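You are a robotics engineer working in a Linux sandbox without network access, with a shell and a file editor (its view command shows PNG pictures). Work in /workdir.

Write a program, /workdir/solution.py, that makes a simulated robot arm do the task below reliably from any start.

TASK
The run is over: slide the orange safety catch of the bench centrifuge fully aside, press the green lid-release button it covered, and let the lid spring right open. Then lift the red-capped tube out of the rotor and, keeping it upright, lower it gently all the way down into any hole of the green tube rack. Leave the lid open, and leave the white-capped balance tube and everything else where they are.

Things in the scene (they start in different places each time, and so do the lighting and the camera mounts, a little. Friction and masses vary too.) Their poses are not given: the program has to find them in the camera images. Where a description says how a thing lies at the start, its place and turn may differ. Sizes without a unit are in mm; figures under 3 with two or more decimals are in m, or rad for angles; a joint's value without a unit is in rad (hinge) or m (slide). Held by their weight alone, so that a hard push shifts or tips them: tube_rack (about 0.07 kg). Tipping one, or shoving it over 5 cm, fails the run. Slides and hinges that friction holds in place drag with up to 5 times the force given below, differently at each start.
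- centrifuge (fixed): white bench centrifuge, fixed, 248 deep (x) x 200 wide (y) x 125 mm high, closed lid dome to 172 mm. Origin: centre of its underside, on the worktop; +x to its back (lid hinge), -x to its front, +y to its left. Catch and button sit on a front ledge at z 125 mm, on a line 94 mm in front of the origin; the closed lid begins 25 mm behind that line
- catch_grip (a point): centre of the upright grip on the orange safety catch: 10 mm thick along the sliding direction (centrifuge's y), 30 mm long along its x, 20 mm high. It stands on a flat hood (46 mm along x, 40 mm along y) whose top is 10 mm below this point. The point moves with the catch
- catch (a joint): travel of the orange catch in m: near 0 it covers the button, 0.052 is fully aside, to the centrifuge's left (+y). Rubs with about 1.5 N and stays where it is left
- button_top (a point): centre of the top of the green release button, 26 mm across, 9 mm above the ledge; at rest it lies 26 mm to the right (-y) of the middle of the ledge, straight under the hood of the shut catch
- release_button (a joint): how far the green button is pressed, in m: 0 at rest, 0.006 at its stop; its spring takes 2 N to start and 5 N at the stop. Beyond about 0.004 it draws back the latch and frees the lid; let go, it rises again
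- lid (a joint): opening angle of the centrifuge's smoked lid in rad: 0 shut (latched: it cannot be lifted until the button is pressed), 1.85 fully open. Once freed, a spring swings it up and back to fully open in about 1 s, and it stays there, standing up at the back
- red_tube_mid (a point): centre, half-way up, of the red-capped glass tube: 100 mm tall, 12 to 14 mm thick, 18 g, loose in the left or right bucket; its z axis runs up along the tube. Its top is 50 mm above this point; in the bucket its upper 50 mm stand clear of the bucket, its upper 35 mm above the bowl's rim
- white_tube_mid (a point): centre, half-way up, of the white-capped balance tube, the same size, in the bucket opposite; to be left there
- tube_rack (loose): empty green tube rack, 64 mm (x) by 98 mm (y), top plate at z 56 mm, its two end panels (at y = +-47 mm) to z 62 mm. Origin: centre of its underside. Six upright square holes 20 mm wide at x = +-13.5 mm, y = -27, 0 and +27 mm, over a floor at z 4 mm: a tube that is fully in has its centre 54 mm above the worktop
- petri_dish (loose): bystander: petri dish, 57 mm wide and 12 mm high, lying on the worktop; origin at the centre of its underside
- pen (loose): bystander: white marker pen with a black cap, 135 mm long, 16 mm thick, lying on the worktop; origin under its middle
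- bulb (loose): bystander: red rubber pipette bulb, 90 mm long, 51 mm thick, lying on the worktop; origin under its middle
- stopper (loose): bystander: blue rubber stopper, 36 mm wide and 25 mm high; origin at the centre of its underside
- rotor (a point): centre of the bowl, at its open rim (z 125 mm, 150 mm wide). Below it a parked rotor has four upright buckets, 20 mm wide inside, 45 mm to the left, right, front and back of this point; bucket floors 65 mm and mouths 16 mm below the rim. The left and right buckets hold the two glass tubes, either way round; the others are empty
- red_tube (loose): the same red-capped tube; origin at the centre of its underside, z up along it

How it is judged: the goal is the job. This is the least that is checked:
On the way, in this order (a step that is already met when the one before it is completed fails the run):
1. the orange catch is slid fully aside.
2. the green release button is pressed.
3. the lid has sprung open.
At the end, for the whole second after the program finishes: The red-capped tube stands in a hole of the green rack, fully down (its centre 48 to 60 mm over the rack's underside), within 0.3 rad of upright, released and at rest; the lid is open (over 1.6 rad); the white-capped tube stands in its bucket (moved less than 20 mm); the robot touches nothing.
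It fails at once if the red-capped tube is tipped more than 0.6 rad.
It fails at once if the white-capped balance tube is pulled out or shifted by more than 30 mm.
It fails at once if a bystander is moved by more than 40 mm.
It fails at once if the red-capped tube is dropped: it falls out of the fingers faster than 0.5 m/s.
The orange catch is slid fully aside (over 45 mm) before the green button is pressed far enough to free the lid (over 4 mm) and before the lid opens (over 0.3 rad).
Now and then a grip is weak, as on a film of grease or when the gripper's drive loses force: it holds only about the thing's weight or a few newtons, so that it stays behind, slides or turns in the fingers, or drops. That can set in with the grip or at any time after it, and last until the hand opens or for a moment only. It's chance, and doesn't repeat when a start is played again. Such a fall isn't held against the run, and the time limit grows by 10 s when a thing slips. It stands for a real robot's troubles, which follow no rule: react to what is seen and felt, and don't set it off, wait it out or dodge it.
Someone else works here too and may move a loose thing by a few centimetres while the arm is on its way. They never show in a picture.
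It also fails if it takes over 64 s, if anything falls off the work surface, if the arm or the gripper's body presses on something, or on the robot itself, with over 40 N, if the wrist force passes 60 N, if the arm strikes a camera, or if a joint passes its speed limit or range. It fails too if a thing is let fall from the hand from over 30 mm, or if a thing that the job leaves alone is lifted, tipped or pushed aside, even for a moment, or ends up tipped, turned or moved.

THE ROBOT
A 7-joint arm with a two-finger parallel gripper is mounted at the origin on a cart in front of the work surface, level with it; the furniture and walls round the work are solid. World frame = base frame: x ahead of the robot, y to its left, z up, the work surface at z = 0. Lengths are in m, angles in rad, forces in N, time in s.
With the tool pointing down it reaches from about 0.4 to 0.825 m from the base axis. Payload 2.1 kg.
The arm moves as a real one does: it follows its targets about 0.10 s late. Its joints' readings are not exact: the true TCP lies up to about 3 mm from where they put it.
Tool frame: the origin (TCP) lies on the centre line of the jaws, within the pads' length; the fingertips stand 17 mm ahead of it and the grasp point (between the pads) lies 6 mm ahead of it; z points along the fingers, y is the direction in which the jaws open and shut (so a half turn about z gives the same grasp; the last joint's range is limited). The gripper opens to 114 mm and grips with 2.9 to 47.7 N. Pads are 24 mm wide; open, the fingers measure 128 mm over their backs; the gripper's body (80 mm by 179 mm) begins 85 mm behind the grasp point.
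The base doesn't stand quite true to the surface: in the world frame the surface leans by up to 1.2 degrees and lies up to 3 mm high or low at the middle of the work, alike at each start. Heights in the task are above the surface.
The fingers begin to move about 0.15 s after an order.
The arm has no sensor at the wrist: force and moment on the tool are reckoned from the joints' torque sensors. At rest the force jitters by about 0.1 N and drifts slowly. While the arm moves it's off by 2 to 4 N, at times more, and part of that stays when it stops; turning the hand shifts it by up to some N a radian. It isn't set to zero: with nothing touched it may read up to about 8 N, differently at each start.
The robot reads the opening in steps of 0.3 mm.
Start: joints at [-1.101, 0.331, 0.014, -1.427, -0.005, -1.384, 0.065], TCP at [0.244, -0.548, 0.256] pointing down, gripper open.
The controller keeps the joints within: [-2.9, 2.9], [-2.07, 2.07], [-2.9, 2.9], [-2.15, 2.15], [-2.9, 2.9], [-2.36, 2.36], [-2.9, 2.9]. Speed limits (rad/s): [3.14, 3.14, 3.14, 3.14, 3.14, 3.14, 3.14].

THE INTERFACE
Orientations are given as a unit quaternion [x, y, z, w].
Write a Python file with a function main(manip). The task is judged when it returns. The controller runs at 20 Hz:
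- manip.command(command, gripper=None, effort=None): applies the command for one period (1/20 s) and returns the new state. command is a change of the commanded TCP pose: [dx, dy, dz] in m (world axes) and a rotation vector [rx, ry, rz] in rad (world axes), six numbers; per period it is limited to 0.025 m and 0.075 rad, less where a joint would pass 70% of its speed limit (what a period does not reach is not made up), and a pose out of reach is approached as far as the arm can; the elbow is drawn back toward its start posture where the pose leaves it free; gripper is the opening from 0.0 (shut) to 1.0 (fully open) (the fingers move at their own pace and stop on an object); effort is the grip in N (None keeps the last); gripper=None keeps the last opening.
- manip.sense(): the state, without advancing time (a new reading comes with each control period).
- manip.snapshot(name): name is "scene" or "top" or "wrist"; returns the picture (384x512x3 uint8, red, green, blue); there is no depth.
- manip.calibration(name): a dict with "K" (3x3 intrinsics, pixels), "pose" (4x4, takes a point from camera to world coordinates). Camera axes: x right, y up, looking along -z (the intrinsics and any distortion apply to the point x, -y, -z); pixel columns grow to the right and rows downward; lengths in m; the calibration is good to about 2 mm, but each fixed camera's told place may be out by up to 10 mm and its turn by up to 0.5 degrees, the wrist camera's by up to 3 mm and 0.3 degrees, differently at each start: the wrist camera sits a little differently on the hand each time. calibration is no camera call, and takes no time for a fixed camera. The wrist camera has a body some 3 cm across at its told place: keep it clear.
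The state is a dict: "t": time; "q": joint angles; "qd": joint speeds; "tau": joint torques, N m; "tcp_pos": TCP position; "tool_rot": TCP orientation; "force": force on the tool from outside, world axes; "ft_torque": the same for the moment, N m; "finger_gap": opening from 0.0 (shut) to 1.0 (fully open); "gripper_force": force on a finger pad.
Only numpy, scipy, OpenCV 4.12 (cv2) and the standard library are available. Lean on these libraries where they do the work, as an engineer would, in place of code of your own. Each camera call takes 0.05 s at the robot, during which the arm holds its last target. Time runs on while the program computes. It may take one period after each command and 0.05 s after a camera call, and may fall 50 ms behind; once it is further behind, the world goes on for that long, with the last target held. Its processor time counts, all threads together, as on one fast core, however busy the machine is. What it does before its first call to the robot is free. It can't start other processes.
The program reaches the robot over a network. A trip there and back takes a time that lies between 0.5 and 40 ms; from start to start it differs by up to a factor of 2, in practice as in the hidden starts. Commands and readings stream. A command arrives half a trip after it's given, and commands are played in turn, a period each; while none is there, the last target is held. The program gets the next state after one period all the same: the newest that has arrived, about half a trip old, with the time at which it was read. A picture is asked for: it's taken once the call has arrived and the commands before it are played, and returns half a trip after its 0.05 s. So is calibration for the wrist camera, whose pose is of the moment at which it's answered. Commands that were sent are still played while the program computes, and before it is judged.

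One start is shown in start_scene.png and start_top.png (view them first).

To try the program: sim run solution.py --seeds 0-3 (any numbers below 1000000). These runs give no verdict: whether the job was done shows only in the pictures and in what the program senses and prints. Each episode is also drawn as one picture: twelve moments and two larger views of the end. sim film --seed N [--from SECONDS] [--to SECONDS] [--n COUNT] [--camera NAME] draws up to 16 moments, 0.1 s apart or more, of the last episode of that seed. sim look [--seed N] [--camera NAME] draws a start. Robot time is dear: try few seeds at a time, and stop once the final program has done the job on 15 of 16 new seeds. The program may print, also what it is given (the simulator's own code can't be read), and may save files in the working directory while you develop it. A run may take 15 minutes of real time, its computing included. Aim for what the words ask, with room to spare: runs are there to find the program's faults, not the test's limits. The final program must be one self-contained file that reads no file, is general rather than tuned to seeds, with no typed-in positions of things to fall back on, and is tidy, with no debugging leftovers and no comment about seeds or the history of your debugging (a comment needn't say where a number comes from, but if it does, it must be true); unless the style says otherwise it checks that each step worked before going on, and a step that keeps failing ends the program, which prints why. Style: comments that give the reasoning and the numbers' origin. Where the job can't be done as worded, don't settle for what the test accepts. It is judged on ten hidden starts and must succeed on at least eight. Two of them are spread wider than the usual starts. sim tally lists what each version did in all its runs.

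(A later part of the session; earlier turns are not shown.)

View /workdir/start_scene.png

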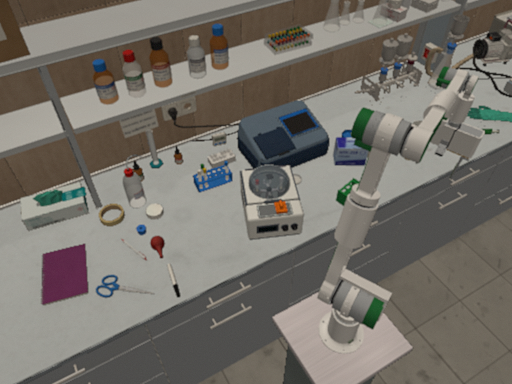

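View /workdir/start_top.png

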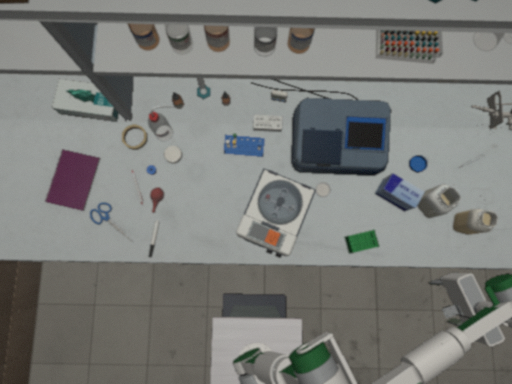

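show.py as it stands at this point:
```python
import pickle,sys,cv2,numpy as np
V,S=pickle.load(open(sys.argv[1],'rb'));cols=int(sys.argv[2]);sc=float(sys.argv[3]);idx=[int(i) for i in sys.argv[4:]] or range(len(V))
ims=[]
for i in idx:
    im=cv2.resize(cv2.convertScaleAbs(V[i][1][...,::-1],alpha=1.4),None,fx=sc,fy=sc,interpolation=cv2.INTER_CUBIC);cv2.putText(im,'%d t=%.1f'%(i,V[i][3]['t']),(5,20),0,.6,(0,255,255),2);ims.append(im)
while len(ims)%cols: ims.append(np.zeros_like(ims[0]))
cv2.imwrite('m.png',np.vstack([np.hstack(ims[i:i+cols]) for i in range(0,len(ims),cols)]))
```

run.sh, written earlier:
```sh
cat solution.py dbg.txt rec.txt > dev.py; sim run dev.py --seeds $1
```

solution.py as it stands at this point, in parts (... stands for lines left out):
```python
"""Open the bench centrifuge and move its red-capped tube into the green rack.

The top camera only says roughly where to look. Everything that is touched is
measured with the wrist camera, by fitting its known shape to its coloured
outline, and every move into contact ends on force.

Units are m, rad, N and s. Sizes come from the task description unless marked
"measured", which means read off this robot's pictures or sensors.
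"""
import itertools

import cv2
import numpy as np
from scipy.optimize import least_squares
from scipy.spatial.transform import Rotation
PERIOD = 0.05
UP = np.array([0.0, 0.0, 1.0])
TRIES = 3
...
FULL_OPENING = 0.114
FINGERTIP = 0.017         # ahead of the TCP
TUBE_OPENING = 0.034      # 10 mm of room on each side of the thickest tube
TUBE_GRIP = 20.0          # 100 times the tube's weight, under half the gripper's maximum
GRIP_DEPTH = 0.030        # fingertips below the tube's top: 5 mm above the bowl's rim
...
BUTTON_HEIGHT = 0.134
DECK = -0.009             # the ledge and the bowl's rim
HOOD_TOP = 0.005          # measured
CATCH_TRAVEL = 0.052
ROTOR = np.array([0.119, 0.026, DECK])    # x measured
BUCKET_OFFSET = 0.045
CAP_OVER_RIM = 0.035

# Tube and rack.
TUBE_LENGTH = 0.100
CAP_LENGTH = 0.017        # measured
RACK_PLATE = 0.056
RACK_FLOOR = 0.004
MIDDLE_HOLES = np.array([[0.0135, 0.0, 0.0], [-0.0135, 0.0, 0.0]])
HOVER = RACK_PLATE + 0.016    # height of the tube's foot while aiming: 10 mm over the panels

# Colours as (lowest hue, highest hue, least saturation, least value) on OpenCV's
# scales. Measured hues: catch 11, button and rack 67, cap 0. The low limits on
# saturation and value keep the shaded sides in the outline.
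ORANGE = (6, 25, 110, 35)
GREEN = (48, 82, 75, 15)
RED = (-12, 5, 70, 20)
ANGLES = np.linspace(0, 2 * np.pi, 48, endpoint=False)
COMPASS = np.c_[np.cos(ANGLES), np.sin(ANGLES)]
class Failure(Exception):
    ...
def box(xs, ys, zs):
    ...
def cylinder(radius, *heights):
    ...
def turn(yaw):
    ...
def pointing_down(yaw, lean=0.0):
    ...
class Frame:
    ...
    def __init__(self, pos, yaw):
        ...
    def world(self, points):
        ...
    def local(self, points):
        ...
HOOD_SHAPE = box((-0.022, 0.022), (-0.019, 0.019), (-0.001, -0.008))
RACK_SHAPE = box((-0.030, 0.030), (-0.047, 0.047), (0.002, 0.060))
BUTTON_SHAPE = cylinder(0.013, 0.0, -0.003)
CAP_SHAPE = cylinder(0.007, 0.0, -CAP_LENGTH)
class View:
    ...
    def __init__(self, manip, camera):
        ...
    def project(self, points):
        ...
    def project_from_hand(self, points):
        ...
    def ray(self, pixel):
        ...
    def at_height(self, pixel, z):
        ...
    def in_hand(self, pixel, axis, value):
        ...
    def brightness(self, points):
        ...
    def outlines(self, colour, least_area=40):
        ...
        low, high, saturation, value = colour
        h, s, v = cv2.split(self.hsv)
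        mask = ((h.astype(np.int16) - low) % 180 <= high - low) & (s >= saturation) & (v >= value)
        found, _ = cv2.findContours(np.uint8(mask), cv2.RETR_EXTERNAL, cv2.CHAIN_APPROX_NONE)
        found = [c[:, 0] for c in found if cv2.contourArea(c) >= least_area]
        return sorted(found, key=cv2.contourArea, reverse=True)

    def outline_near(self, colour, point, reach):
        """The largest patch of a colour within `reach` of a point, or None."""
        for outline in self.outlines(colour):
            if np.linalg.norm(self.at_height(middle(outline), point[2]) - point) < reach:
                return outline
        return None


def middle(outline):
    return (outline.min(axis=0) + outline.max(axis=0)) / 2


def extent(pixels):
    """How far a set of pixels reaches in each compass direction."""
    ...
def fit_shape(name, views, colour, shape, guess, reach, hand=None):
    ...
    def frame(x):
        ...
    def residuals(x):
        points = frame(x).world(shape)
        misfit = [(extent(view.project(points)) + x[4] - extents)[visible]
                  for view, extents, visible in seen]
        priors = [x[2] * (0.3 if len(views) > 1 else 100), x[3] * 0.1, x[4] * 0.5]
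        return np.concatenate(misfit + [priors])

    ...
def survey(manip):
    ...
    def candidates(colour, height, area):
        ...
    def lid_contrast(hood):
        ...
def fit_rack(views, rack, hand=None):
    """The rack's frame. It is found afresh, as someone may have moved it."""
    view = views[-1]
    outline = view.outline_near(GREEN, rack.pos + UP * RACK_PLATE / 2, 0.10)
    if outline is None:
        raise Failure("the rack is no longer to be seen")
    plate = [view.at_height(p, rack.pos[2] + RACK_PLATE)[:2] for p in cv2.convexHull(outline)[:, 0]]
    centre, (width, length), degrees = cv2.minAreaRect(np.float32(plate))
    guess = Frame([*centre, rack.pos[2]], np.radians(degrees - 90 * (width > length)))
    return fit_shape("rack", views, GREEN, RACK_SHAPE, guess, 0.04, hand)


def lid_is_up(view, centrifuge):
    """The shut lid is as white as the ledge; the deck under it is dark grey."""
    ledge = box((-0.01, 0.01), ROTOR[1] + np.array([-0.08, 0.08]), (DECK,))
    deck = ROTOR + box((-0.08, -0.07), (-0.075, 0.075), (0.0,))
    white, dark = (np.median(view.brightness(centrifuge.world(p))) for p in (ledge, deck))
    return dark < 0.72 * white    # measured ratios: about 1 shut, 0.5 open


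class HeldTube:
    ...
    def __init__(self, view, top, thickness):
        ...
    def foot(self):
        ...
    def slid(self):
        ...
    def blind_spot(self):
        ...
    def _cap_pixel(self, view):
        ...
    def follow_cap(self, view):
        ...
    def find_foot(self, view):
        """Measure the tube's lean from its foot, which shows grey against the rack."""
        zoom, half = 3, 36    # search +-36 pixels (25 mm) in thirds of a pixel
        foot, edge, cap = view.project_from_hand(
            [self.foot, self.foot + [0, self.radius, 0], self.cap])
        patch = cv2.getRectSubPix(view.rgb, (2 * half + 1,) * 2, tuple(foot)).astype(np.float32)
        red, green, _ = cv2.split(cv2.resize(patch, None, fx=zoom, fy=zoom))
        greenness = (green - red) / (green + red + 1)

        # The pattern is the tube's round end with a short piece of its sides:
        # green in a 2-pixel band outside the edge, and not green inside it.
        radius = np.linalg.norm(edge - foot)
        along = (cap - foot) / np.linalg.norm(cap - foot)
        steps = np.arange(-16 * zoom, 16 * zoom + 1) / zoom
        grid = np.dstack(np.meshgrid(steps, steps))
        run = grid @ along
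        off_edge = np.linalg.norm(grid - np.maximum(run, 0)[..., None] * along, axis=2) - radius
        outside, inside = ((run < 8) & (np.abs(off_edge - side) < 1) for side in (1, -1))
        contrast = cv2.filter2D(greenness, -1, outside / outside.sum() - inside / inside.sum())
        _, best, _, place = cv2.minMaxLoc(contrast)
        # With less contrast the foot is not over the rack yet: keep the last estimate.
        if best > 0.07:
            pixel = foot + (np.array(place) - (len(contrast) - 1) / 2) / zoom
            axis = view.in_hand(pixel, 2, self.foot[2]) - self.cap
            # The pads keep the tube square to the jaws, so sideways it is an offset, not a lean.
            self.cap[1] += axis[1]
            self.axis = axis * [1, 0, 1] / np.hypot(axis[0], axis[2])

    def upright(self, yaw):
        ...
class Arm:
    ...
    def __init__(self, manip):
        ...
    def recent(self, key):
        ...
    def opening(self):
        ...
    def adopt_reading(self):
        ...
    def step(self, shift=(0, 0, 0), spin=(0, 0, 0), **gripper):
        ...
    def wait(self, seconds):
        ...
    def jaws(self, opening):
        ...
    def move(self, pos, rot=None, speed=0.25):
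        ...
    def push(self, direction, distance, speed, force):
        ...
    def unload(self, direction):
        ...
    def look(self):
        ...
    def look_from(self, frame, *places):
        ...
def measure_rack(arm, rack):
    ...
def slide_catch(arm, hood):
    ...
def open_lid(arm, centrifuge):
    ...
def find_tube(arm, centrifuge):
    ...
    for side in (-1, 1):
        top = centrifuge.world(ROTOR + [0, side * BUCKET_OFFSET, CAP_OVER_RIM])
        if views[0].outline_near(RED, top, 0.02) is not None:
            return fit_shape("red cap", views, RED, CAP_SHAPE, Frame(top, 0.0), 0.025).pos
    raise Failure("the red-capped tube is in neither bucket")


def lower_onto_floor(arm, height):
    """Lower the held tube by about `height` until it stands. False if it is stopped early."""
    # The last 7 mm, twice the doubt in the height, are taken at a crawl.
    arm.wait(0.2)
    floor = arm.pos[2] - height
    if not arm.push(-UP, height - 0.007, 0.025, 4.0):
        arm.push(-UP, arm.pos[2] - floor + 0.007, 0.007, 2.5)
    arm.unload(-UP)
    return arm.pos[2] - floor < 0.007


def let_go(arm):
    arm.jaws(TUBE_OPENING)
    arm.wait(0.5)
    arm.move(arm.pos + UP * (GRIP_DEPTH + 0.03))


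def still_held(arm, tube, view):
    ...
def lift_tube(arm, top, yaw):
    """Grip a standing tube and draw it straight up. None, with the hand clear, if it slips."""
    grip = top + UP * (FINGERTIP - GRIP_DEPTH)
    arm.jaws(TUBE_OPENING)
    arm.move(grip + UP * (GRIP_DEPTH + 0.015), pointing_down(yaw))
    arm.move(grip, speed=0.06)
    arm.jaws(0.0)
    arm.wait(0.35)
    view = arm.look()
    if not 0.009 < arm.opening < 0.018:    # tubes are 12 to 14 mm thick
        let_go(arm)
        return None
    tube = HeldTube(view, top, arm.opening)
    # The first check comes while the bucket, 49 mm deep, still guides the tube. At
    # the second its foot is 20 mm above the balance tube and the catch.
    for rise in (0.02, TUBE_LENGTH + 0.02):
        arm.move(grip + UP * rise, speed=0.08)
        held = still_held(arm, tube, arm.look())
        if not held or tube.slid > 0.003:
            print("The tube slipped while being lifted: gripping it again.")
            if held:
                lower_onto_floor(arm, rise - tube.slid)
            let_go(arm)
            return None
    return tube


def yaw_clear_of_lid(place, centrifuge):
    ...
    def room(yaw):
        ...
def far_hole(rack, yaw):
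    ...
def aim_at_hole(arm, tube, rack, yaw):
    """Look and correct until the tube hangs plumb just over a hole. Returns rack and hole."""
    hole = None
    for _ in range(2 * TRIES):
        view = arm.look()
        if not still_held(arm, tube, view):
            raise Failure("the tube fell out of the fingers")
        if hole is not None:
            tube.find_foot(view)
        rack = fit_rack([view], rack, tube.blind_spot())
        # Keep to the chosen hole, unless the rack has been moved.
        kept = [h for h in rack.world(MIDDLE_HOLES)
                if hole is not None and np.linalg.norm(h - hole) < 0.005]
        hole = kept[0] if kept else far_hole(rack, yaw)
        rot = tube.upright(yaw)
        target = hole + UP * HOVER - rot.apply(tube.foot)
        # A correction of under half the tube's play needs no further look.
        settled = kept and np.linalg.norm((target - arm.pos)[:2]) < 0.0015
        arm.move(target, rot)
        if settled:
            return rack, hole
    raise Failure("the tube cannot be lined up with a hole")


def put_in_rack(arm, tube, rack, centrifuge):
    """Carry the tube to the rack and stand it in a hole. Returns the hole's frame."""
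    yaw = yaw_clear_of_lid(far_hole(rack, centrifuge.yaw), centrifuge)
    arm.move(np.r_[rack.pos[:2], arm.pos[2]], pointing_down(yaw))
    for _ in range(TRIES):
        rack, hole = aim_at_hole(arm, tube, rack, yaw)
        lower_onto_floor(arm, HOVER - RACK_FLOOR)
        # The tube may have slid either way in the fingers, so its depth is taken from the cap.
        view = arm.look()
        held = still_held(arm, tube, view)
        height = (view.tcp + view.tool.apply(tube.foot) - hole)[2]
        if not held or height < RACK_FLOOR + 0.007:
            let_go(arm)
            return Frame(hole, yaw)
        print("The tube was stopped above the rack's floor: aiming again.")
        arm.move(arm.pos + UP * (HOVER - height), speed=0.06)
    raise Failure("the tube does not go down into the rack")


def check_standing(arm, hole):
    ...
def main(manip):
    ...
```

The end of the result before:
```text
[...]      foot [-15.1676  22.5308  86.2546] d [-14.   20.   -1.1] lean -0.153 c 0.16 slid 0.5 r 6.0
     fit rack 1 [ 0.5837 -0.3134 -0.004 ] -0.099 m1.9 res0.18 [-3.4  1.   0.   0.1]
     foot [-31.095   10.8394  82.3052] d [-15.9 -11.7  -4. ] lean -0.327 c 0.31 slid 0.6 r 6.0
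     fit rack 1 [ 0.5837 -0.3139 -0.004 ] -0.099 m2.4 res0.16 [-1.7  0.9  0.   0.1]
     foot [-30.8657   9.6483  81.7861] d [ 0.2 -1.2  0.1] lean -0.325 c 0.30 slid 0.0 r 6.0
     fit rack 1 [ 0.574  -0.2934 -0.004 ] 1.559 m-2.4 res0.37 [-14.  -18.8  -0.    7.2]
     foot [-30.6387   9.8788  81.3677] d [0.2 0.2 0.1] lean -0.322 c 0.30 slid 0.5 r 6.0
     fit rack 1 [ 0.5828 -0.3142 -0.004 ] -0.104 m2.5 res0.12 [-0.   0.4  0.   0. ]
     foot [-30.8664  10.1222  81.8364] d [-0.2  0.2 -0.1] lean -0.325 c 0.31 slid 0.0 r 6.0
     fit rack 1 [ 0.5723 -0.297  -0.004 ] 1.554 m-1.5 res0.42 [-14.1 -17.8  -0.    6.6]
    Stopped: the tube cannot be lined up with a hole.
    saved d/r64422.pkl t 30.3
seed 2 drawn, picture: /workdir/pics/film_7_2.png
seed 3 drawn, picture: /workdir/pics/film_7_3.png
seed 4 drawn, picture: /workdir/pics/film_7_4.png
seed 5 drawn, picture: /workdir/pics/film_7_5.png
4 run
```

```bash
cd /workdir; python3 show.py d/r64422.pkl 3 1.3 6 9 11 12 13 14
```

View /workdir/m.png

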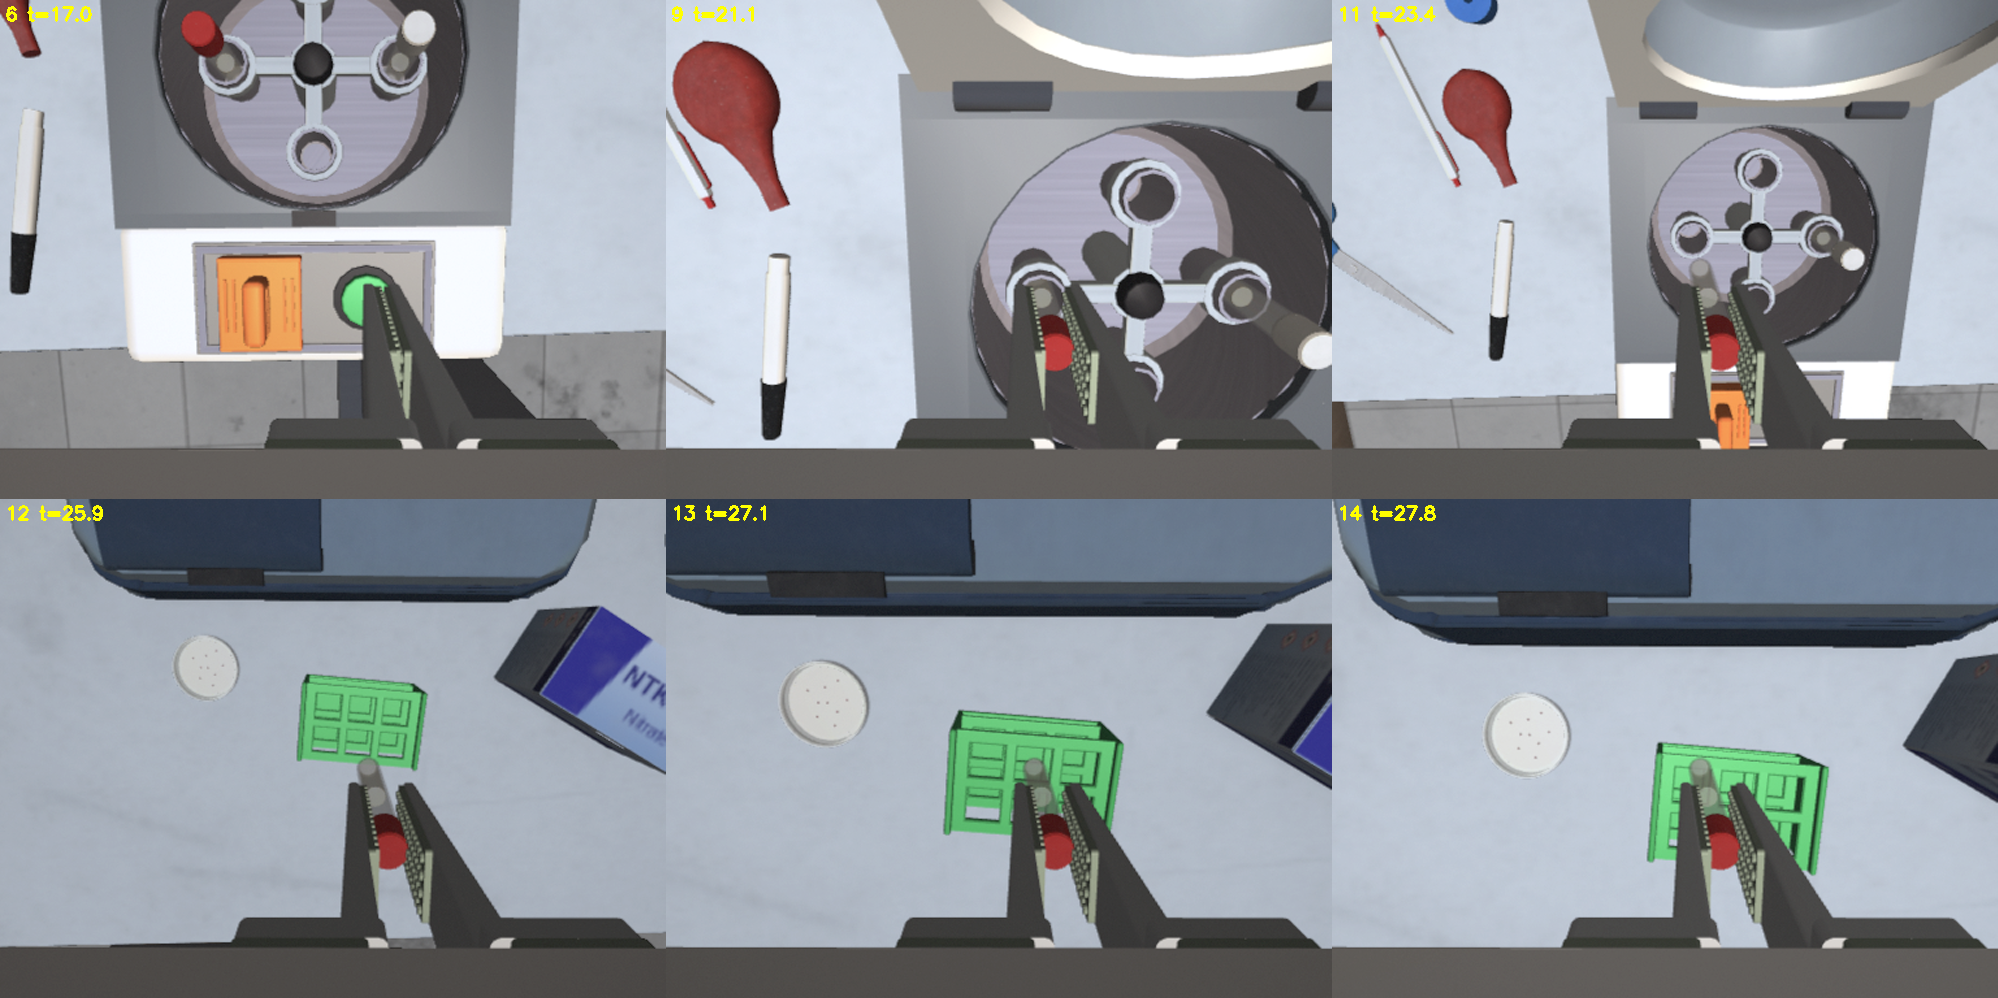

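```bash
cd /workdir; cat > a4.py <<'E'
from solution import *
import pickle
np.set_printoptions(precision=1,suppress=True,linewidth=200)
class M_:
    def __init__(s,v):s.v=v
    def snapshot(s,n):return s.v[1]
    def calibration(s,n):return s.v[2]
    def sense(s):return s.v[3]
if __name__=='__main__':
  for f,t,c in [('327',31.6,(.4856,.1398,.1365,-.077)),('74844',30.2,(.428,.0847,.137,-.139)),('18691',30.3,(.429,.1187,.1336,.126)),('64422',0,(.4042,.1684,.1346,-.017))]:
    V,S=pickle.load(open(f'd/r{f}.pkl','rb'));C=Frame(c[:3],c[3])
    for i in (5,6):
        v=View(M_(V[i]),'');print(v.brightness(C.world(box((-0.01, 0.01), ROTOR[1] + np.array([-0.08, 0.08]), (DECK,)))),v.brightness(C.world(ROTOR + box((-0.08, -0.07), (-0.075, 0.075), (0.0,)))))
    L=[s for c,s in S if t-4<s['t']<t+1]
    print(np.array([s['force'][2] for s in L]));print(np.diff([s['tcp_pos'][2]*1e3 for s in L]))
    if L:print(np.array([s['tcp_pos'][:2]-L[-1]['tcp_pos'][:2] for s in L[::2]]).T*1e3)
E
python3 a4.py
```

```text
[138. 145. 138. 145.] [138. 146. 139. 148.]
[150. 156. 151. 157.] [67. 93. 64. 92.]
[-2.6 -2.8 -2.8 -2.6 -2.9 -2.4 -2.7 -2.7 -3.2 -3.5 -1.9 -1.5 -1.6 -1.9 -2.  -1.4 -2.2 -2.4 -2.3 -2.5 -1.1 -1.1 -1.5 -0.1  0.1 -1.5 -1.5 -1.6 -2.1 -2.5 -1.2 -1.3 -1.  -2.  -2.4 -2.   0.2 -0.6 -1.5
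 -1.2 -2.1 -1.7 -1.1 -1.7 -1.7 -2.8 -2.1 -1.2 -1.5 -2.4 -2.  -2.4 -1.4 -1.8 -0.8 -1.2 -1.4 -2.1 -2.8 -2.  -2.3 -2.5 -2.7 -2.5 -2.5 -2.1 -2.  -2.  -2.2 -1.7 -2.3 -2.2 -2.3 -2.  -2.4 -2.4 -1.3 -0.4
  0.   1.1  2.4  3.7  3.9  3.9  3.7  3.8  4.1  4.   4.1  4.1  4.1  4.2  4.2 -2.4 -2.5 -2.2 -2.  -1.7 -1.7]
[-0.  -0.1 -0.1 -0.1 -0.  -0.  -0.  -0.  -0.  -0.1 -0.8 -1.  -1.1 -1.5 -1.6 -1.6 -1.6 -1.5 -1.5 -1.4 -1.4 -1.4 -1.3 -1.3 -1.3 -1.3 -1.3 -1.3 -1.3 -1.3 -1.3 -1.3 -1.2 -1.3 -1.3 -1.3 -1.2 -1.3 -1.2
 -1.3 -1.3 -1.3 -1.2 -1.3 -1.3 -1.2 -1.2 -1.2 -1.3 -1.3 -1.2 -1.3 -1.2 -1.2 -1.3 -1.2 -0.9 -0.5 -0.3 -0.3 -0.3 -0.3 -0.3 -0.4 -0.4 -0.4 -0.4 -0.4 -0.4 -0.4 -0.4 -0.4 -0.4 -0.4 -0.4 -0.2 -0.  -0.
 -0.  -0.  -0.  -0.  -0.   0.  -0.  -0.  -0.  -0.  -0.  -0.  -0.  -0.  -0.9 -0.3 -0.1  0.1 -0.1  0. ]
[[-0.2 -0.   0.2  0.3  0.5  1.9  1.8  1.3  0.9  0.6  0.5  0.4  0.4  0.3  0.3  0.3  0.3  0.3  0.3  0.3  0.3  0.3  0.3  0.3  0.3  0.3  0.3  0.3  0.3  0.2  0.3  0.3  0.3  0.3  0.3  0.3  0.3  0.3  0.3
   0.4  0.3  0.3  0.2  0.3  0.3  0.3  0.3  0.4  0.1  0. ]
 [-0.4 -0.2 -0.1 -0.2 -0.3 -1.1 -0.9 -0.8 -0.5 -0.4 -0.3 -0.3 -0.2 -0.2 -0.2 -0.2 -0.2 -0.2 -0.2 -0.2 -0.2 -0.2 -0.2 -0.2 -0.2 -0.2 -0.2 -0.2 -0.2 -0.2 -0.2 -0.2 -0.2 -0.2 -0.2 -0.2 -0.2 -0.2 -0.3
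  -0.3 -0.3 -0.4 -0.4 -0.4 -0.4 -0.4 -0.4 -0.2  0.   0. ]]
[158. 164. 159. 169.] [162. 172. 165. 180.]
[170. 168. 171. 170.] [80. 78. 88. 85.]
[-0.  -0.  -0.4  0.4  0.1 -0.4 -0.4 -0.1 -0.1 -0.2 -0.5 -0.2  0.   1.   0.9  0.9  1.   0.6  0.9  0.1 -0.2  0.1  0.6  0.5 -0.3  0.9 -0.7 -0.1  0.  -0.3  0.2  0.3  1.2  2.5  2.1  0.9  0.9  0.9  0.9
  1.6  0.4  0.6  1.5  1.   0.4  1.2  0.7  0.4  1.5  1.3  0.6  1.3  0.4 -0.   0.9  1.5  1.5  1.7  0.8  0.6  0.9  1.5  1.5  2.3  2.   1.7  1.7  1.9  2.1  2.4  2.4  2.5  2.6  3.2  2.8  2.7  3.4  3.5
  3.3  4.5  6.1  5.9  5.8  5.7  5.6  5.4  5.3  5.3  5.4  5.5  5.4  5.4  2.   3.   2.2  0.7  1.1  1. ]
[-0.1 -0.1  0.1  0.1  0.  -0.1 -0.   0.   0.1  0.1  0.  -0.4 -0.6 -0.7 -1.  -1.3 -1.4 -1.4 -1.5 -1.4 -1.4 -1.4 -1.3 -1.3 -1.3 -1.3 -1.3 -1.3 -1.3 -1.3 -1.3 -1.2 -1.2 -1.2 -1.2 -1.2 -1.2 -1.2 -1.2
 -1.2 -1.2 -1.3 -1.2 -1.3 -1.3 -1.3 -1.3 -1.2 -1.2 -1.3 -1.3 -1.2 -1.2 -1.2 -1.3 -1.2 -1.3 -1.2 -1.3 -1.2 -0.9 -0.5 -0.4 -0.3 -0.3 -0.3 -0.3 -0.4 -0.4 -0.4 -0.4 -0.4 -0.4 -0.4 -0.4 -0.4 -0.4 -0.3
 -0.2 -0.  -0.  -0.   0.  -0.   0.  -0.   0.  -0.   0.   0.   0.  -0.2  0.2 -0.1 -0.   0.1 -0. ]
[[-0.1 -0.   0.1  0.3  0.4  0.4  0.6  0.6  0.6  0.5  0.5  0.4  0.4  0.3  0.3  0.4  0.4  0.4  0.5  0.5  0.5  0.5  0.5  0.5  0.5  0.4  0.4  0.4  0.4  0.4  0.4  0.4  0.4  0.5  0.5  0.4  0.4  0.4  0.4
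   0.4  0.5  0.5  0.4  0.4  0.5  0.4 -0.1 -0.4  0. ]
 [-0.3 -0.2 -0.1 -0.   0.1 -0.  -0.1 -0.2 -0.3 -0.4 -0.3 -0.2 -0.2 -0.1 -0.1 -0.1 -0.1 -0.1 -0.2 -0.2 -0.2 -0.2 -0.2 -0.2 -0.1 -0.1 -0.1 -0.1 -0.1 -0.1 -0.1 -0.1 -0.2 -0.2 -0.2 -0.1 -0.1 -0.1 -0.1
  -0.1 -0.2 -0.2 -0.2 -0.2 -0.2 -0.2  0.1  0.2  0. ]]
[170. 171. 170. 172.] [170. 172. 170. 171.]
[181. 181. 181. 182.] [94. 91. 98. 95.]
[-0.6 -1.1 -0.6 -1.  -0.9 -0.7 -0.7 -0.7 -0.4 -0.1 -0.3  0.  -0.2  0.4  0.8  2.   0.6  2.1  2.7  2.2  2.4  2.8  2.1  0.4  1.3  1.3  0.9  1.6 -0.1  0.3  0.9  0.7  1.7  1.2  0.2 -0.3 -0.6 -1.  -1.
 -0.9  0.5  1.7  1.8 -0.   1.3  1.6  0.9  1.   0.3  0.1  0.5  0.7  0.9  0.8  0.4  0.2 -0.  -0.3 -0.9 -1.4 -1.3 -1.1 -1.2 -1.1 -1.  -1.2 -1.8 -2.  -2.6 -1.9 -1.9 -1.2 -1.3 -1.5 -1.2 -0.9 -0.7  0.7
  1.2  2.4  3.3  4.5  4.6  4.6  4.7  4.7  5.1  5.2  5.3  5.5  5.5  5.6  5.7 -2.9 -1.5 -2.4 -1.9 -1.6 -1.9]
[-0.2 -0.1 -0.   0.1  0.2  0.2  0.1 -0.3 -0.8 -0.8 -0.8 -0.8 -1.1 -1.3 -1.4 -1.5 -1.5 -1.4 -1.4 -1.4 -1.3 -1.3 -1.3 -1.3 -1.3 -1.3 -1.3 -1.3 -1.3 -1.3 -1.3 -1.2 -1.2 -1.2 -1.2 -1.2 -1.2 -1.3 -1.2
 -1.2 -1.2 -1.3 -1.3 -1.2 -1.3 -1.3 -1.2 -1.3 -1.3 -1.2 -1.2 -1.3 -1.3 -1.2 -1.3 -1.2 -0.9 -0.5 -0.4 -0.3 -0.3 -0.3 -0.3 -0.4 -0.4 -0.4 -0.4 -0.4 -0.4 -0.4 -0.4 -0.4 -0.4 -0.4 -0.4 -0.4 -0.3 -0.
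 -0.  -0.  -0.  -0.  -0.  -0.  -0.  -0.  -0.  -0.  -0.  -0.  -0.  -0.  -0.8  0.1 -0.3  0.   0.  -0.1]
[[ 0.2  0.2  0.1  0.2  0.4  0.4  0.4  0.5  0.4  0.4  0.3  0.3  0.3  0.3  0.3  0.3  0.3  0.3  0.3  0.3  0.3  0.3  0.3  0.3  0.3  0.3  0.3  0.3  0.3  0.2  0.3  0.3  0.3  0.3  0.3  0.3  0.3  0.3  0.3
   0.3  0.3  0.3  0.2  0.2  0.2  0.3  0.3  0.1 -0.1  0. ]
 [ 1.1  0.4 -0.2 -0.2 -0.2 -0.2 -0.2 -0.2 -0.2 -0.1 -0.1 -0.1 -0.1 -0.1 -0.1 -0.1 -0.1 -0.1 -0.1 -0.1 -0.1 -0.1 -0.1 -0.1 -0.1 -0.1 -0.1 -0.2 -0.2 -0.1 -0.1 -0.1 -0.1 -0.1 -0.1 -0.1 -0.1 -0.1 -0.1
  -0.2 -0.2 -0.3 -0.3 -0.3 -0.3 -0.3 -0.3 -0.   0.   0. ]]
[185. 185. 184. 185.] [184. 185. 184. 184.]
[187. 187. 187. 187.] [104.  94. 113.  98.]
[-1.3 -0.5  0.  -0.8 -0.7 -0.7 -1.   0.  -2.  -1.3 -1.8  1.2  0.2  0.1 -1.6 -0.4 -1.9 -0.2]
[ 0.  -0.   0.   0.   0.   0.4  0.8  0.3 -0.3 -0.6 -0.8 -0.9 -1.  -1.1 -1.2 -1.3 -1.2]
[[-86.5 -86.5 -86.9 -86.2 -82.6 -72.4 -55.3 -35.6 -12.8]
 [-50.2 -50.2 -50.4 -50.1 -48.7 -42.3 -32.3 -20.7  -7.4]]
```

```bash
cd /workdir; cat > ed.py <<'E'
s=open('solution.py').read()
def rep(a,b):
    global s
    assert s.count(a)==1,(s.count(a),a);s=s.replace(a,b)
def between(a,b,new):
    global s
    i=s.index(a);j=s.index(b,i);s=s[:i]+new+s[j:]
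def save():open('solution.py','w').write(s)
E
python3 - <<'E'
from ed import *
rep("HOVER = RACK_PLATE + 0.016    # height of the tube's foot while aiming: 10 mm over the panels",
"""# Height of the tube's foot while aiming. As the arm starts down it strays by up to
# 2 mm, and is back on its line after 12 mm (measured).
HOVER = RACK_PLATE + 0.020
DEPTH_DOUBT = 0.009       # heights seen and heights felt differ by up to 4 mm (measured)""")
between('    def outline_near','def middle','''    def outline_near(self, colour, point, reach):
        """The patches of a colour within `reach` of a point as one outline, or None."""
        near = [outline for outline in self.outlines(colour)
                if np.linalg.norm(self.at_height(middle(outline), point[2]) - point) < reach]
        return np.vstack(near) if near else None


''')
rep("""        priors = [x[2] * (0.3 if len(views) > 1 else 100), x[3] * 0.1, x[4] * 0.5]
        return np.concatenate(misfit + [priors])""","""        # A slight pull towards the guess settles what the outline leaves open.
        pull = x * [0.02, 0.02, 0.3 if len(views) > 1 else 100, 0.1, 0.5]
        return np.concatenate(misfit + [pull])""")
between("    guess = Frame([*centre, rack.pos[2]]","def lid_is_up",'''    yaw = np.radians(degrees - 90 * (width > length))
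    if hand is not None:
        # With one end hidden the long side may look short: take the nearest quarter turn.
        yaw -= np.round((yaw - rack.yaw) / (np.pi / 2)) * np.pi / 2
    guess = Frame([*centre, rack.pos[2]], yaw)
    return fit_shape("rack", views, GREEN, RACK_SHAPE, guess, 0.06, hand)


''')
rep("return dark < 0.72 * white    # measured ratios: about 1 shut, 0.5 open","return dark < 0.8 * white    # measured ratios: about 1 shut, 0.5 to 0.6 open")
between("        zoom, half = 3, 36","        patch = cv2","""        # The search covers +-18 pixels (13 mm) of lean, in thirds of a pixel. Sideways
        # it stops at +-7 pixels (5 mm), short of the fingertips, which are grey too.
        zoom, half, reach = 3, 36, np.array([7, 18])
        straight = self.cap + [0, 0, TUBE_LENGTH - CAP_LENGTH / 2]
        foot, edge, cap = view.project_from_hand(
            [straight, straight + [0, self.radius, 0], self.cap])
""")
rep("""        _, best, _, place = cv2.minMaxLoc(contrast)
""","""        left, top = len(contrast) // 2 - reach * zoom
        _, best, _, place = cv2.minMaxLoc(contrast[top:-top, left:-left])
""")
rep("""        # With less contrast the foot is not over the rack yet: keep the last estimate.
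        if best > 0.07:
            pixel = foot + (np.array(place) - (len(contrast) - 1) / 2) / zoom""","""        # Over the rack the contrast is about 0.15 (measured). Else keep the last estimate.
        if best > 0.07:
            pixel = foot - reach + np.array(place) / zoom""")
between("def lower_onto_floor","def let_go",'''def set_down(arm, height):
    """Lower the held tube until it stands, which should be about `height` further down.

    The arm is soft, so it stalls on contact well before the force shows above its noise.
    """
    arm.wait(0.2)
    start, unloaded = arm.pos[2], arm.recent("force")[2]
    while (gone := start - arm.pos[2]) < height + DEPTH_DOUBT:
        speed = 0.025 if gone < height - DEPTH_DOUBT else 0.008
        arm.step(-UP * speed * PERIOD)
        before, now = arm.states[-3], arm.states[-1]
        stalled = before["tcp_pos"][2] - now["tcp_pos"][2] < 0.002 * (now["t"] - before["t"])
        # The first 8 mm are needed to get going; moving freely reads up to 4 N.
        if (stalled and gone > 0.008) or now["force"][2] - unloaded > 6:
            break
    arm.unload(-UP)


''')
import ed
ed.s=ed.s.replace("lower_onto_floor","set_down")
rep("height < RACK_FLOOR + 0.007","height < RACK_FLOOR + DEPTH_DOUBT")
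rep("""        rack = fit_rack([view], rack, tube.blind_spot())
""","""        try:
            rack = fit_rack([view], rack, tube.blind_spot())
        except Failure:
            if hole is None:
                raise
            # Close up, a rack that has been moved can be mostly behind the fingers.
            arm.move(arm.pos + UP * 0.10)
            hole = None
            continue
""")
rep("""outline, and every move into contact ends on force.""","""outline, and every move into contact ends on what the arm feels.""")
save()
E
sed -i 's/^_mm=cv2/_sd=set_down\ndef set_down(a,h):\n    z=a.pos[2];n=len(a.states);_sd(a,h);print(" setdown t%.1f exp %.1f went %.1f F %.1f"%(a.states[-1]["t"],h*1e3,(z-a.pos[2])*1e3,max(s["force"][2] for s in a.states[n:])-a.states[n+3]["force"][2]))\n_mm=cv2/' dbg.txt
bash run.sh 5-10
```

```text
seed 5: ran (36.99 s)
  peaks (forces smoothed over 0.04 s; joint_speed as a share of its limit): {'wrist_N': 14.9, 'joint_speed': 0.28}
  printed:
     fit rack 2 [ 0.5832 -0.3136 -0.004 ] -0.099 m1.9 res0.15 [ 0.  -0.7 -4.  -0. ]
     fit catch 2 [0.4035 0.1701 0.1396] -0.017 m0.9 res0.22 [ 0.8 -0.6  0.6  1.3]
     push t10.9 hit=True cmd 71.3/75.0 went 60.7 Fmed 4.2 max 13.9
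     fit catch 1 [0.4044 0.2203 0.1396] -0.015 m1.1 res0.19 [ 0.9 50.2 -0.   0.3]
     fit button 1 [0.4042 0.1684 0.1346] -0.009 m-0.5 res0.11 [ 0.7 -1.7 -0.   0.8]
     push t15.1 hit=True cmd 15.6/25.0 went 14.2 Fmed 1.5 max 9.3
     fit red cap 2 [0.5243 0.2371 0.1609] -0.012 m-0.1 res0.18 [-0.1 -0.2  0.3 -1.2]
     HELD True t21.7 slid 0.6 gap 12.3 gf 2.9
     HELD True t23.3 slid 0.0 gap 12.3 gf 2.9
     HELD True t25.9 slid 0.0 gap 12.3 gf 2.9
     fit rack 1 [ 0.5841 -0.3146 -0.004 ] -0.101 m1.0 res0.17 [-1.2  0.8  0.  -0.1]
     HELD True t27.0 slid 0.5 gap 12.3 gf 2.9
     foot [ 0.9075  1.2482 85.9579] d [ 1.9 -1.2 -0. ] lean 0.021 c 0.14 slid 0.5 r 6.2
     fit rack 1 [ 0.5836 -0.3134 -0.004 ] -0.105 m1.9 res0.12 [-3.5  0.9  0.  -0.5]
     setdown t32.4 exp 72.0 went 80.7 F 2.6
     HELD True t32.6 slid 9.8 gap 12.3 gf 2.9
     fit red cap 2 [ 0.5982 -0.3159  0.099 ] 0.000 m-0.9 res0.18 [ 1.2 -1.1 -1.   1.8]
    Done: the lid is open and the red-capped tube stands in the rack.
    saved d/r64422.pkl t 35.6917
seed 6: ran (35.01 s)
  peaks (forces smoothed over 0.04 s; joint_speed as a share of its limit): {'wrist_N': 14.04, 'joint_speed': 0.24}
  printed:
     fit rack 2 [ 0.4047 -0.1686 -0.0014] -0.442 m1.8 res0.25 [-0.2 -0.8 -1.4 -0.1]
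     fit catch 2 [0.4457 0.0023 0.141 ] 0.179 m1.1 res0.15 [4.  2.  2.  5.9]
     push t10.1 hit=True cmd 75.0/75.0 went 58.8 Fmed 8.0 max 13.1
     fit catch 1 [0.4375 0.051  0.141 ] 0.177 m1.1 res0.12 [-8.2 48.7  0.  -0.2]
     fit button 1 [0.4474 0.0001 0.136 ] 0.202 m-0.3 res0.19 [ 1.7 -2.2 -0.   2.3]
     push t14.7 hit=True cmd 19.2/25.0 went 17.0 Fmed 1.0 max 10.0
     fit red cap 2 [0.5527 0.0885 0.1664] 0.023 m-0.4 res0.34 [ 0.9 -2.7  4.4  2.3]
     fit rack 1 [ 0.4063 -0.1682 -0.0014] -0.439 m0.3 res0.05 [0.6 1.3 0.  0. ]
     foot [-0.8564 -0.0054 87.7789] d [-0.2 -2.1 -0. ] lean -0.003 c 0.17 slid 0.0 r 6.0
     fit rack 1 [ 0.406  -0.1683 -0.0014] -0.438 m1.3 res0.13 [-0.9  1.1  0.   0.2]
     foot [-0.8581 -0.0017 87.7787] d [-0.  0. -0.] lean -0.003 c 0.17 slid 0.0 r 6.0
     fit rack 1 [ 0.4056 -0.1685 -0.0014] -0.441 m1.4 res0.12 [-1.3  1.2  0.   0.2]
     setdown t30.4 exp 72.0 went 69.8 F 9.0
     fit red cap 2 [ 0.4183 -0.1754  0.1001] 0.191 m-0.7 res0.15 [ 0.5 -1.2 -2.5  1.1]
    Done: the lid is open and the red-capped tube stands in the rack.
    saved d/r84702.pkl t 33.7083
seed 7: ran (34.42 s)
  peaks (forces smoothed over 0.04 s; joint_speed as a share of its limit): {'wrist_N': 14.53, 'joint_speed': 0.23}
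  printed:
     fit rack 2 [ 0.4371 -0.1695 -0.002 ] 0.505 m1.7 res0.24 [-2.6 -1.1 -2.   0.2]
     fit catch 2 [0.4347 0.0499 0.1401] -0.012 m1.0 res0.43 [-0.2  2.2  1.1  1.8]
     push t10.1 hit=False cmd 75.0/75.0 went 60.6 Fmed 6.3 max 11.3
     fit catch 1 [0.4352 0.1026 0.1401] -0.000 m1.2 res0.10 [ 0.4 52.8  0.   1.2]
     fit button 1 [0.4356 0.0507 0.1351] -0.004 m-0.4 res0.12 [ 0.9  0.8 -0.   0.8]
     push t14.6 hit=True cmd 18.6/25.0 went 15.7 Fmed 1.1 max 10.6
     fit red cap 2 [0.5552 0.0294 0.1639] 0.002 m-0.3 res0.39 [ 0.8 -0.8  2.8  0.2]
     fit rack 1 [ 0.4367 -0.1701 -0.002 ] 0.501 m1.3 res0.09 [-2.  -1.5  0.  -0.4]
     foot [-1.9023 -0.4812 87.3378] d [-0.7 -1.2 -0. ] lean -0.008 c 0.16 slid 0.0 r 6.0
     fit rack 1 [ 0.4381 -0.1691 -0.002 ] 0.503 m1.8 res0.11 [-2.8 -2.2  0.  -0.2]
     setdown t29.9 exp 72.0 went 70.3 F 4.9
     fit red cap 2 [ 0.451  -0.1642  0.1003] -0.003 m-0.9 res0.70 [ 1.1 -1.6 -1.8  0.9]
    Done: the lid is open and the red-capped tube stands in the rack.
    saved d/r2023.pkl t 33.1167
seed 8: ran (36.94 s, 0.05 s of it while the program computed)
  peaks (forces smoothed over 0.04 s; joint_speed as a share of its limit): {'wrist_N': 14.89, 'joint_speed': 0.32}; upsets: ['tube_rack was moved 16 mm at 26.9 s']
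  printed:
     fit rack 2 [ 0.4338 -0.3107 -0.0051] -0.239 m1.8 res0.28 [ 0.1 -0.6 -5.1  0.3]
     fit catch 2 [0.467  0.1953 0.1424] 0.093 m0.9 res0.11 [-0.9  7.1  3.4  0.3]
     push t10.7 hit=True cmd 70.0/75.0 went 59.8 Fmed 5.7 max 13.6
     fit catch 1 [0.4621 0.2457 0.1424] 0.097 m1.0 res0.11 [-4.9 50.4  0.   0.4]
     fit button 1 [0.4673 0.194  0.1374] 0.102 m-0.4 res0.11 [ 0.3 -1.2 -0.   0.9]
     push t15.2 hit=True cmd 18.6/25.0 went 15.8 Fmed -0.1 max 11.1
     fit red cap 2 [0.5795 0.2753 0.1656] -0.024 m-0.4 res0.30 [ 0.3 -0.5  2.2 -2.4]
     fit rack 1 [ 0.4344 -0.3116 -0.0051] -0.240 m1.1 res0.06 [-1.   1.1  0.  -0.1]
     foot [-1.0862 -0.5037 87.165 ] d [ 0.  -0.7 -0. ] lean 0.000 c 0.16 slid 0.0 r 6.0
     fit rack 1 [ 0.443  -0.297  -0.0051] -0.241 m2.0 res0.11 [-2.2  1.5  0.  -0.6]
     foot [-1.0868 -0.5037 87.1668] d [-0. -0.  0.] lean 0.000 c 0.16 slid 0.0 r 6.0
     fit rack 1 [ 0.4428 -0.2973 -0.0051] -0.237 m2.3 res0.11 [-2.5  1.8  0.   0.1]
     setdown t32.3 exp 72.0 went 70.6 F 6.0
     fit red cap 2 [ 0.4572 -0.3019  0.0993] 0.099 m-0.8 res0.14 [ 1.2 -1.5  0.4  0.6]
    Done: the lid is open and the red-capped tube stands in the rack.
    saved d/r96502.pkl t 35.5917
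seed 9: ran (37.06 s)
  peaks (forces smoothed over 0.04 s; joint_speed as a share of its limit): {'wrist_N': 12.93, 'joint_speed': 0.3}; upsets: ['tube_rack was moved 22 mm at 26.2 s']
  printed:
     fit rack 2 [ 0.4557 -0.3181 -0.0032] -0.176 m1.6 res0.16 [-0.8 -0.6 -3.2 -0.2]
     fit catch 2 [0.4774 0.048  0.1411] 0.430 m0.6 res0.18 [-8.  -3.9  2.1  4. ]
     push t10.6 hit=False cmd 75.0/75.0 went 59.9 Fmed 7.9 max 12.4
     fit catch 1 [0.4575 0.094  0.1411] 0.432 m0.7 res0.14 [-19.8  46.    0.    0.2]
     fit button 1 [0.4798 0.0469 0.1361] 0.421 m-0.9 res0.16 [ 2.4 -1.1 -0.  -0.9]
     push t15.1 hit=True cmd 18.6/25.0 went 16.0 Fmed 0.0 max 9.0
     fit red cap 2 [0.5586 0.1587 0.1638] 0.022 m-0.4 res0.34 [ 0.2 -2.3  1.7  2.2]
     fit rack 1 [ 0.4569 -0.3181 -0.0032] -0.183 m0.9 res0.13 [-0.6  1.   0.  -0.9]
     foot [-0.5608  0.5065 88.202 ] d [ 0.5 -2.1 -0. ] lean 0.005 c 0.13 slid 0.0 r 6.0
     fit rack 1 [ 0.4356 -0.3296 -0.0032] -0.203 m2.3 res0.13 [-5.1 -0.5  0.  -2.8]
     foot [-0.3184  0.7305 87.6454] d [ 0.2  0.2 -0. ] lean 0.008 c 0.14 slid 0.6 r 6.0
     fit rack 1 [ 0.4384 -0.327  -0.0032] -0.184 m2.1 res0.13 [-2.3  0.8  0.  -1.3]
     foot [-0.3177  0.7187 87.6457] d [ 0. -0. -0.] lean 0.008 c 0.14 slid 0.6 r 6.0
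     fit rack 1 [ 0.4377 -0.3282 -0.0032] -0.177 m1.8 res0.19 [-2.3  1.3  0.  -1.4]
     setdown t32.5 exp 72.0 went 72.4 F 3.9
     HELD True t32.8 slid 4.3 gap 12.1 gf 19.9
     fit red cap 2 [ 0.4525 -0.3314  0.1075] 0.452 m-2.5 res0.56 [ 1.5 -0.8  6.8  2.2]
    Stopped: the tube does not stand fully down in its hole.
    saved d/r13017.pkl t 35.7583
seed 10: ran (34.16 s)
  peaks (forces smoothed over 0.04 s; joint_speed as a share of its limit): {'wrist_N': 15.26, 'joint_speed': 0.39}
  printed:
     fit rack 2 [ 0.4752 -0.2357 -0.005 ] -0.342 m1.5 res0.17 [-0.4 -1.5 -5.   0.4]
     fit catch 2 [ 0.4516 -0.0053  0.137 ] -0.345 m1.1 res0.43 [ 1.1  1.2 -2.   1.5]
     push t10.2 hit=True cmd 71.2/75.0 went 56.6 Fmed 7.9 max 13.4
     fit catch 1 [0.4682 0.041  0.137 ] -0.345 m1.3 res0.14 [16.6 46.2  0.  -0. ]
     fit button 1 [ 0.451 -0.008  0.132] -0.340 m-0.3 res0.12 [-0.6 -2.7 -0.   0.5]
     push t14.5 hit=True cmd 16.2/25.0 went 13.1 Fmed 0.9 max 10.2
     fit red cap 2 [ 0.5571 -0.0668  0.1601] 0.002 m-0.2 res0.33 [ 0.5 -0.7  2.1  0.2]
     fit rack 1 [ 0.4766 -0.2359 -0.005 ] -0.347 m0.8 res0.06 [-1.3  1.   0.  -0.5]
     foot [-1.642  -1.1806 87.3166] d [-0.5 -0.5 -0. ] lean -0.005 c 0.17 slid 0.0 r 6.0
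     fit rack 1 [ 0.4761 -0.2356 -0.005 ] -0.348 m1.6 res0.15 [-3.4  1.6  0.  -0.2]
     setdown t29.6 exp 72.0 went 70.3 F 6.8
     fit red cap 2 [ 0.4888 -0.242   0.0939] -0.327 m-0.6 res0.17 [-0.  -1.8 -5.1  1.7]
    Done: the lid is open and the red-capped tube stands in the rack.
    saved d/r56022.pkl t 32.8583
seed 5 drawn, picture: /workdir/pics/film_13_5.png
seed 6 drawn, picture: /workdir/pics/film_13_6.png
seed 7 drawn, picture: /workdir/pics/film_13_7.png
seed 8 drawn, picture: /workdir/pics/film_13_8.png
seed 9 drawn, picture: /workdir/pics/film_13_9.png
seed 10 drawn, picture: /workdir/pics/film_13_10.png
6 run
```

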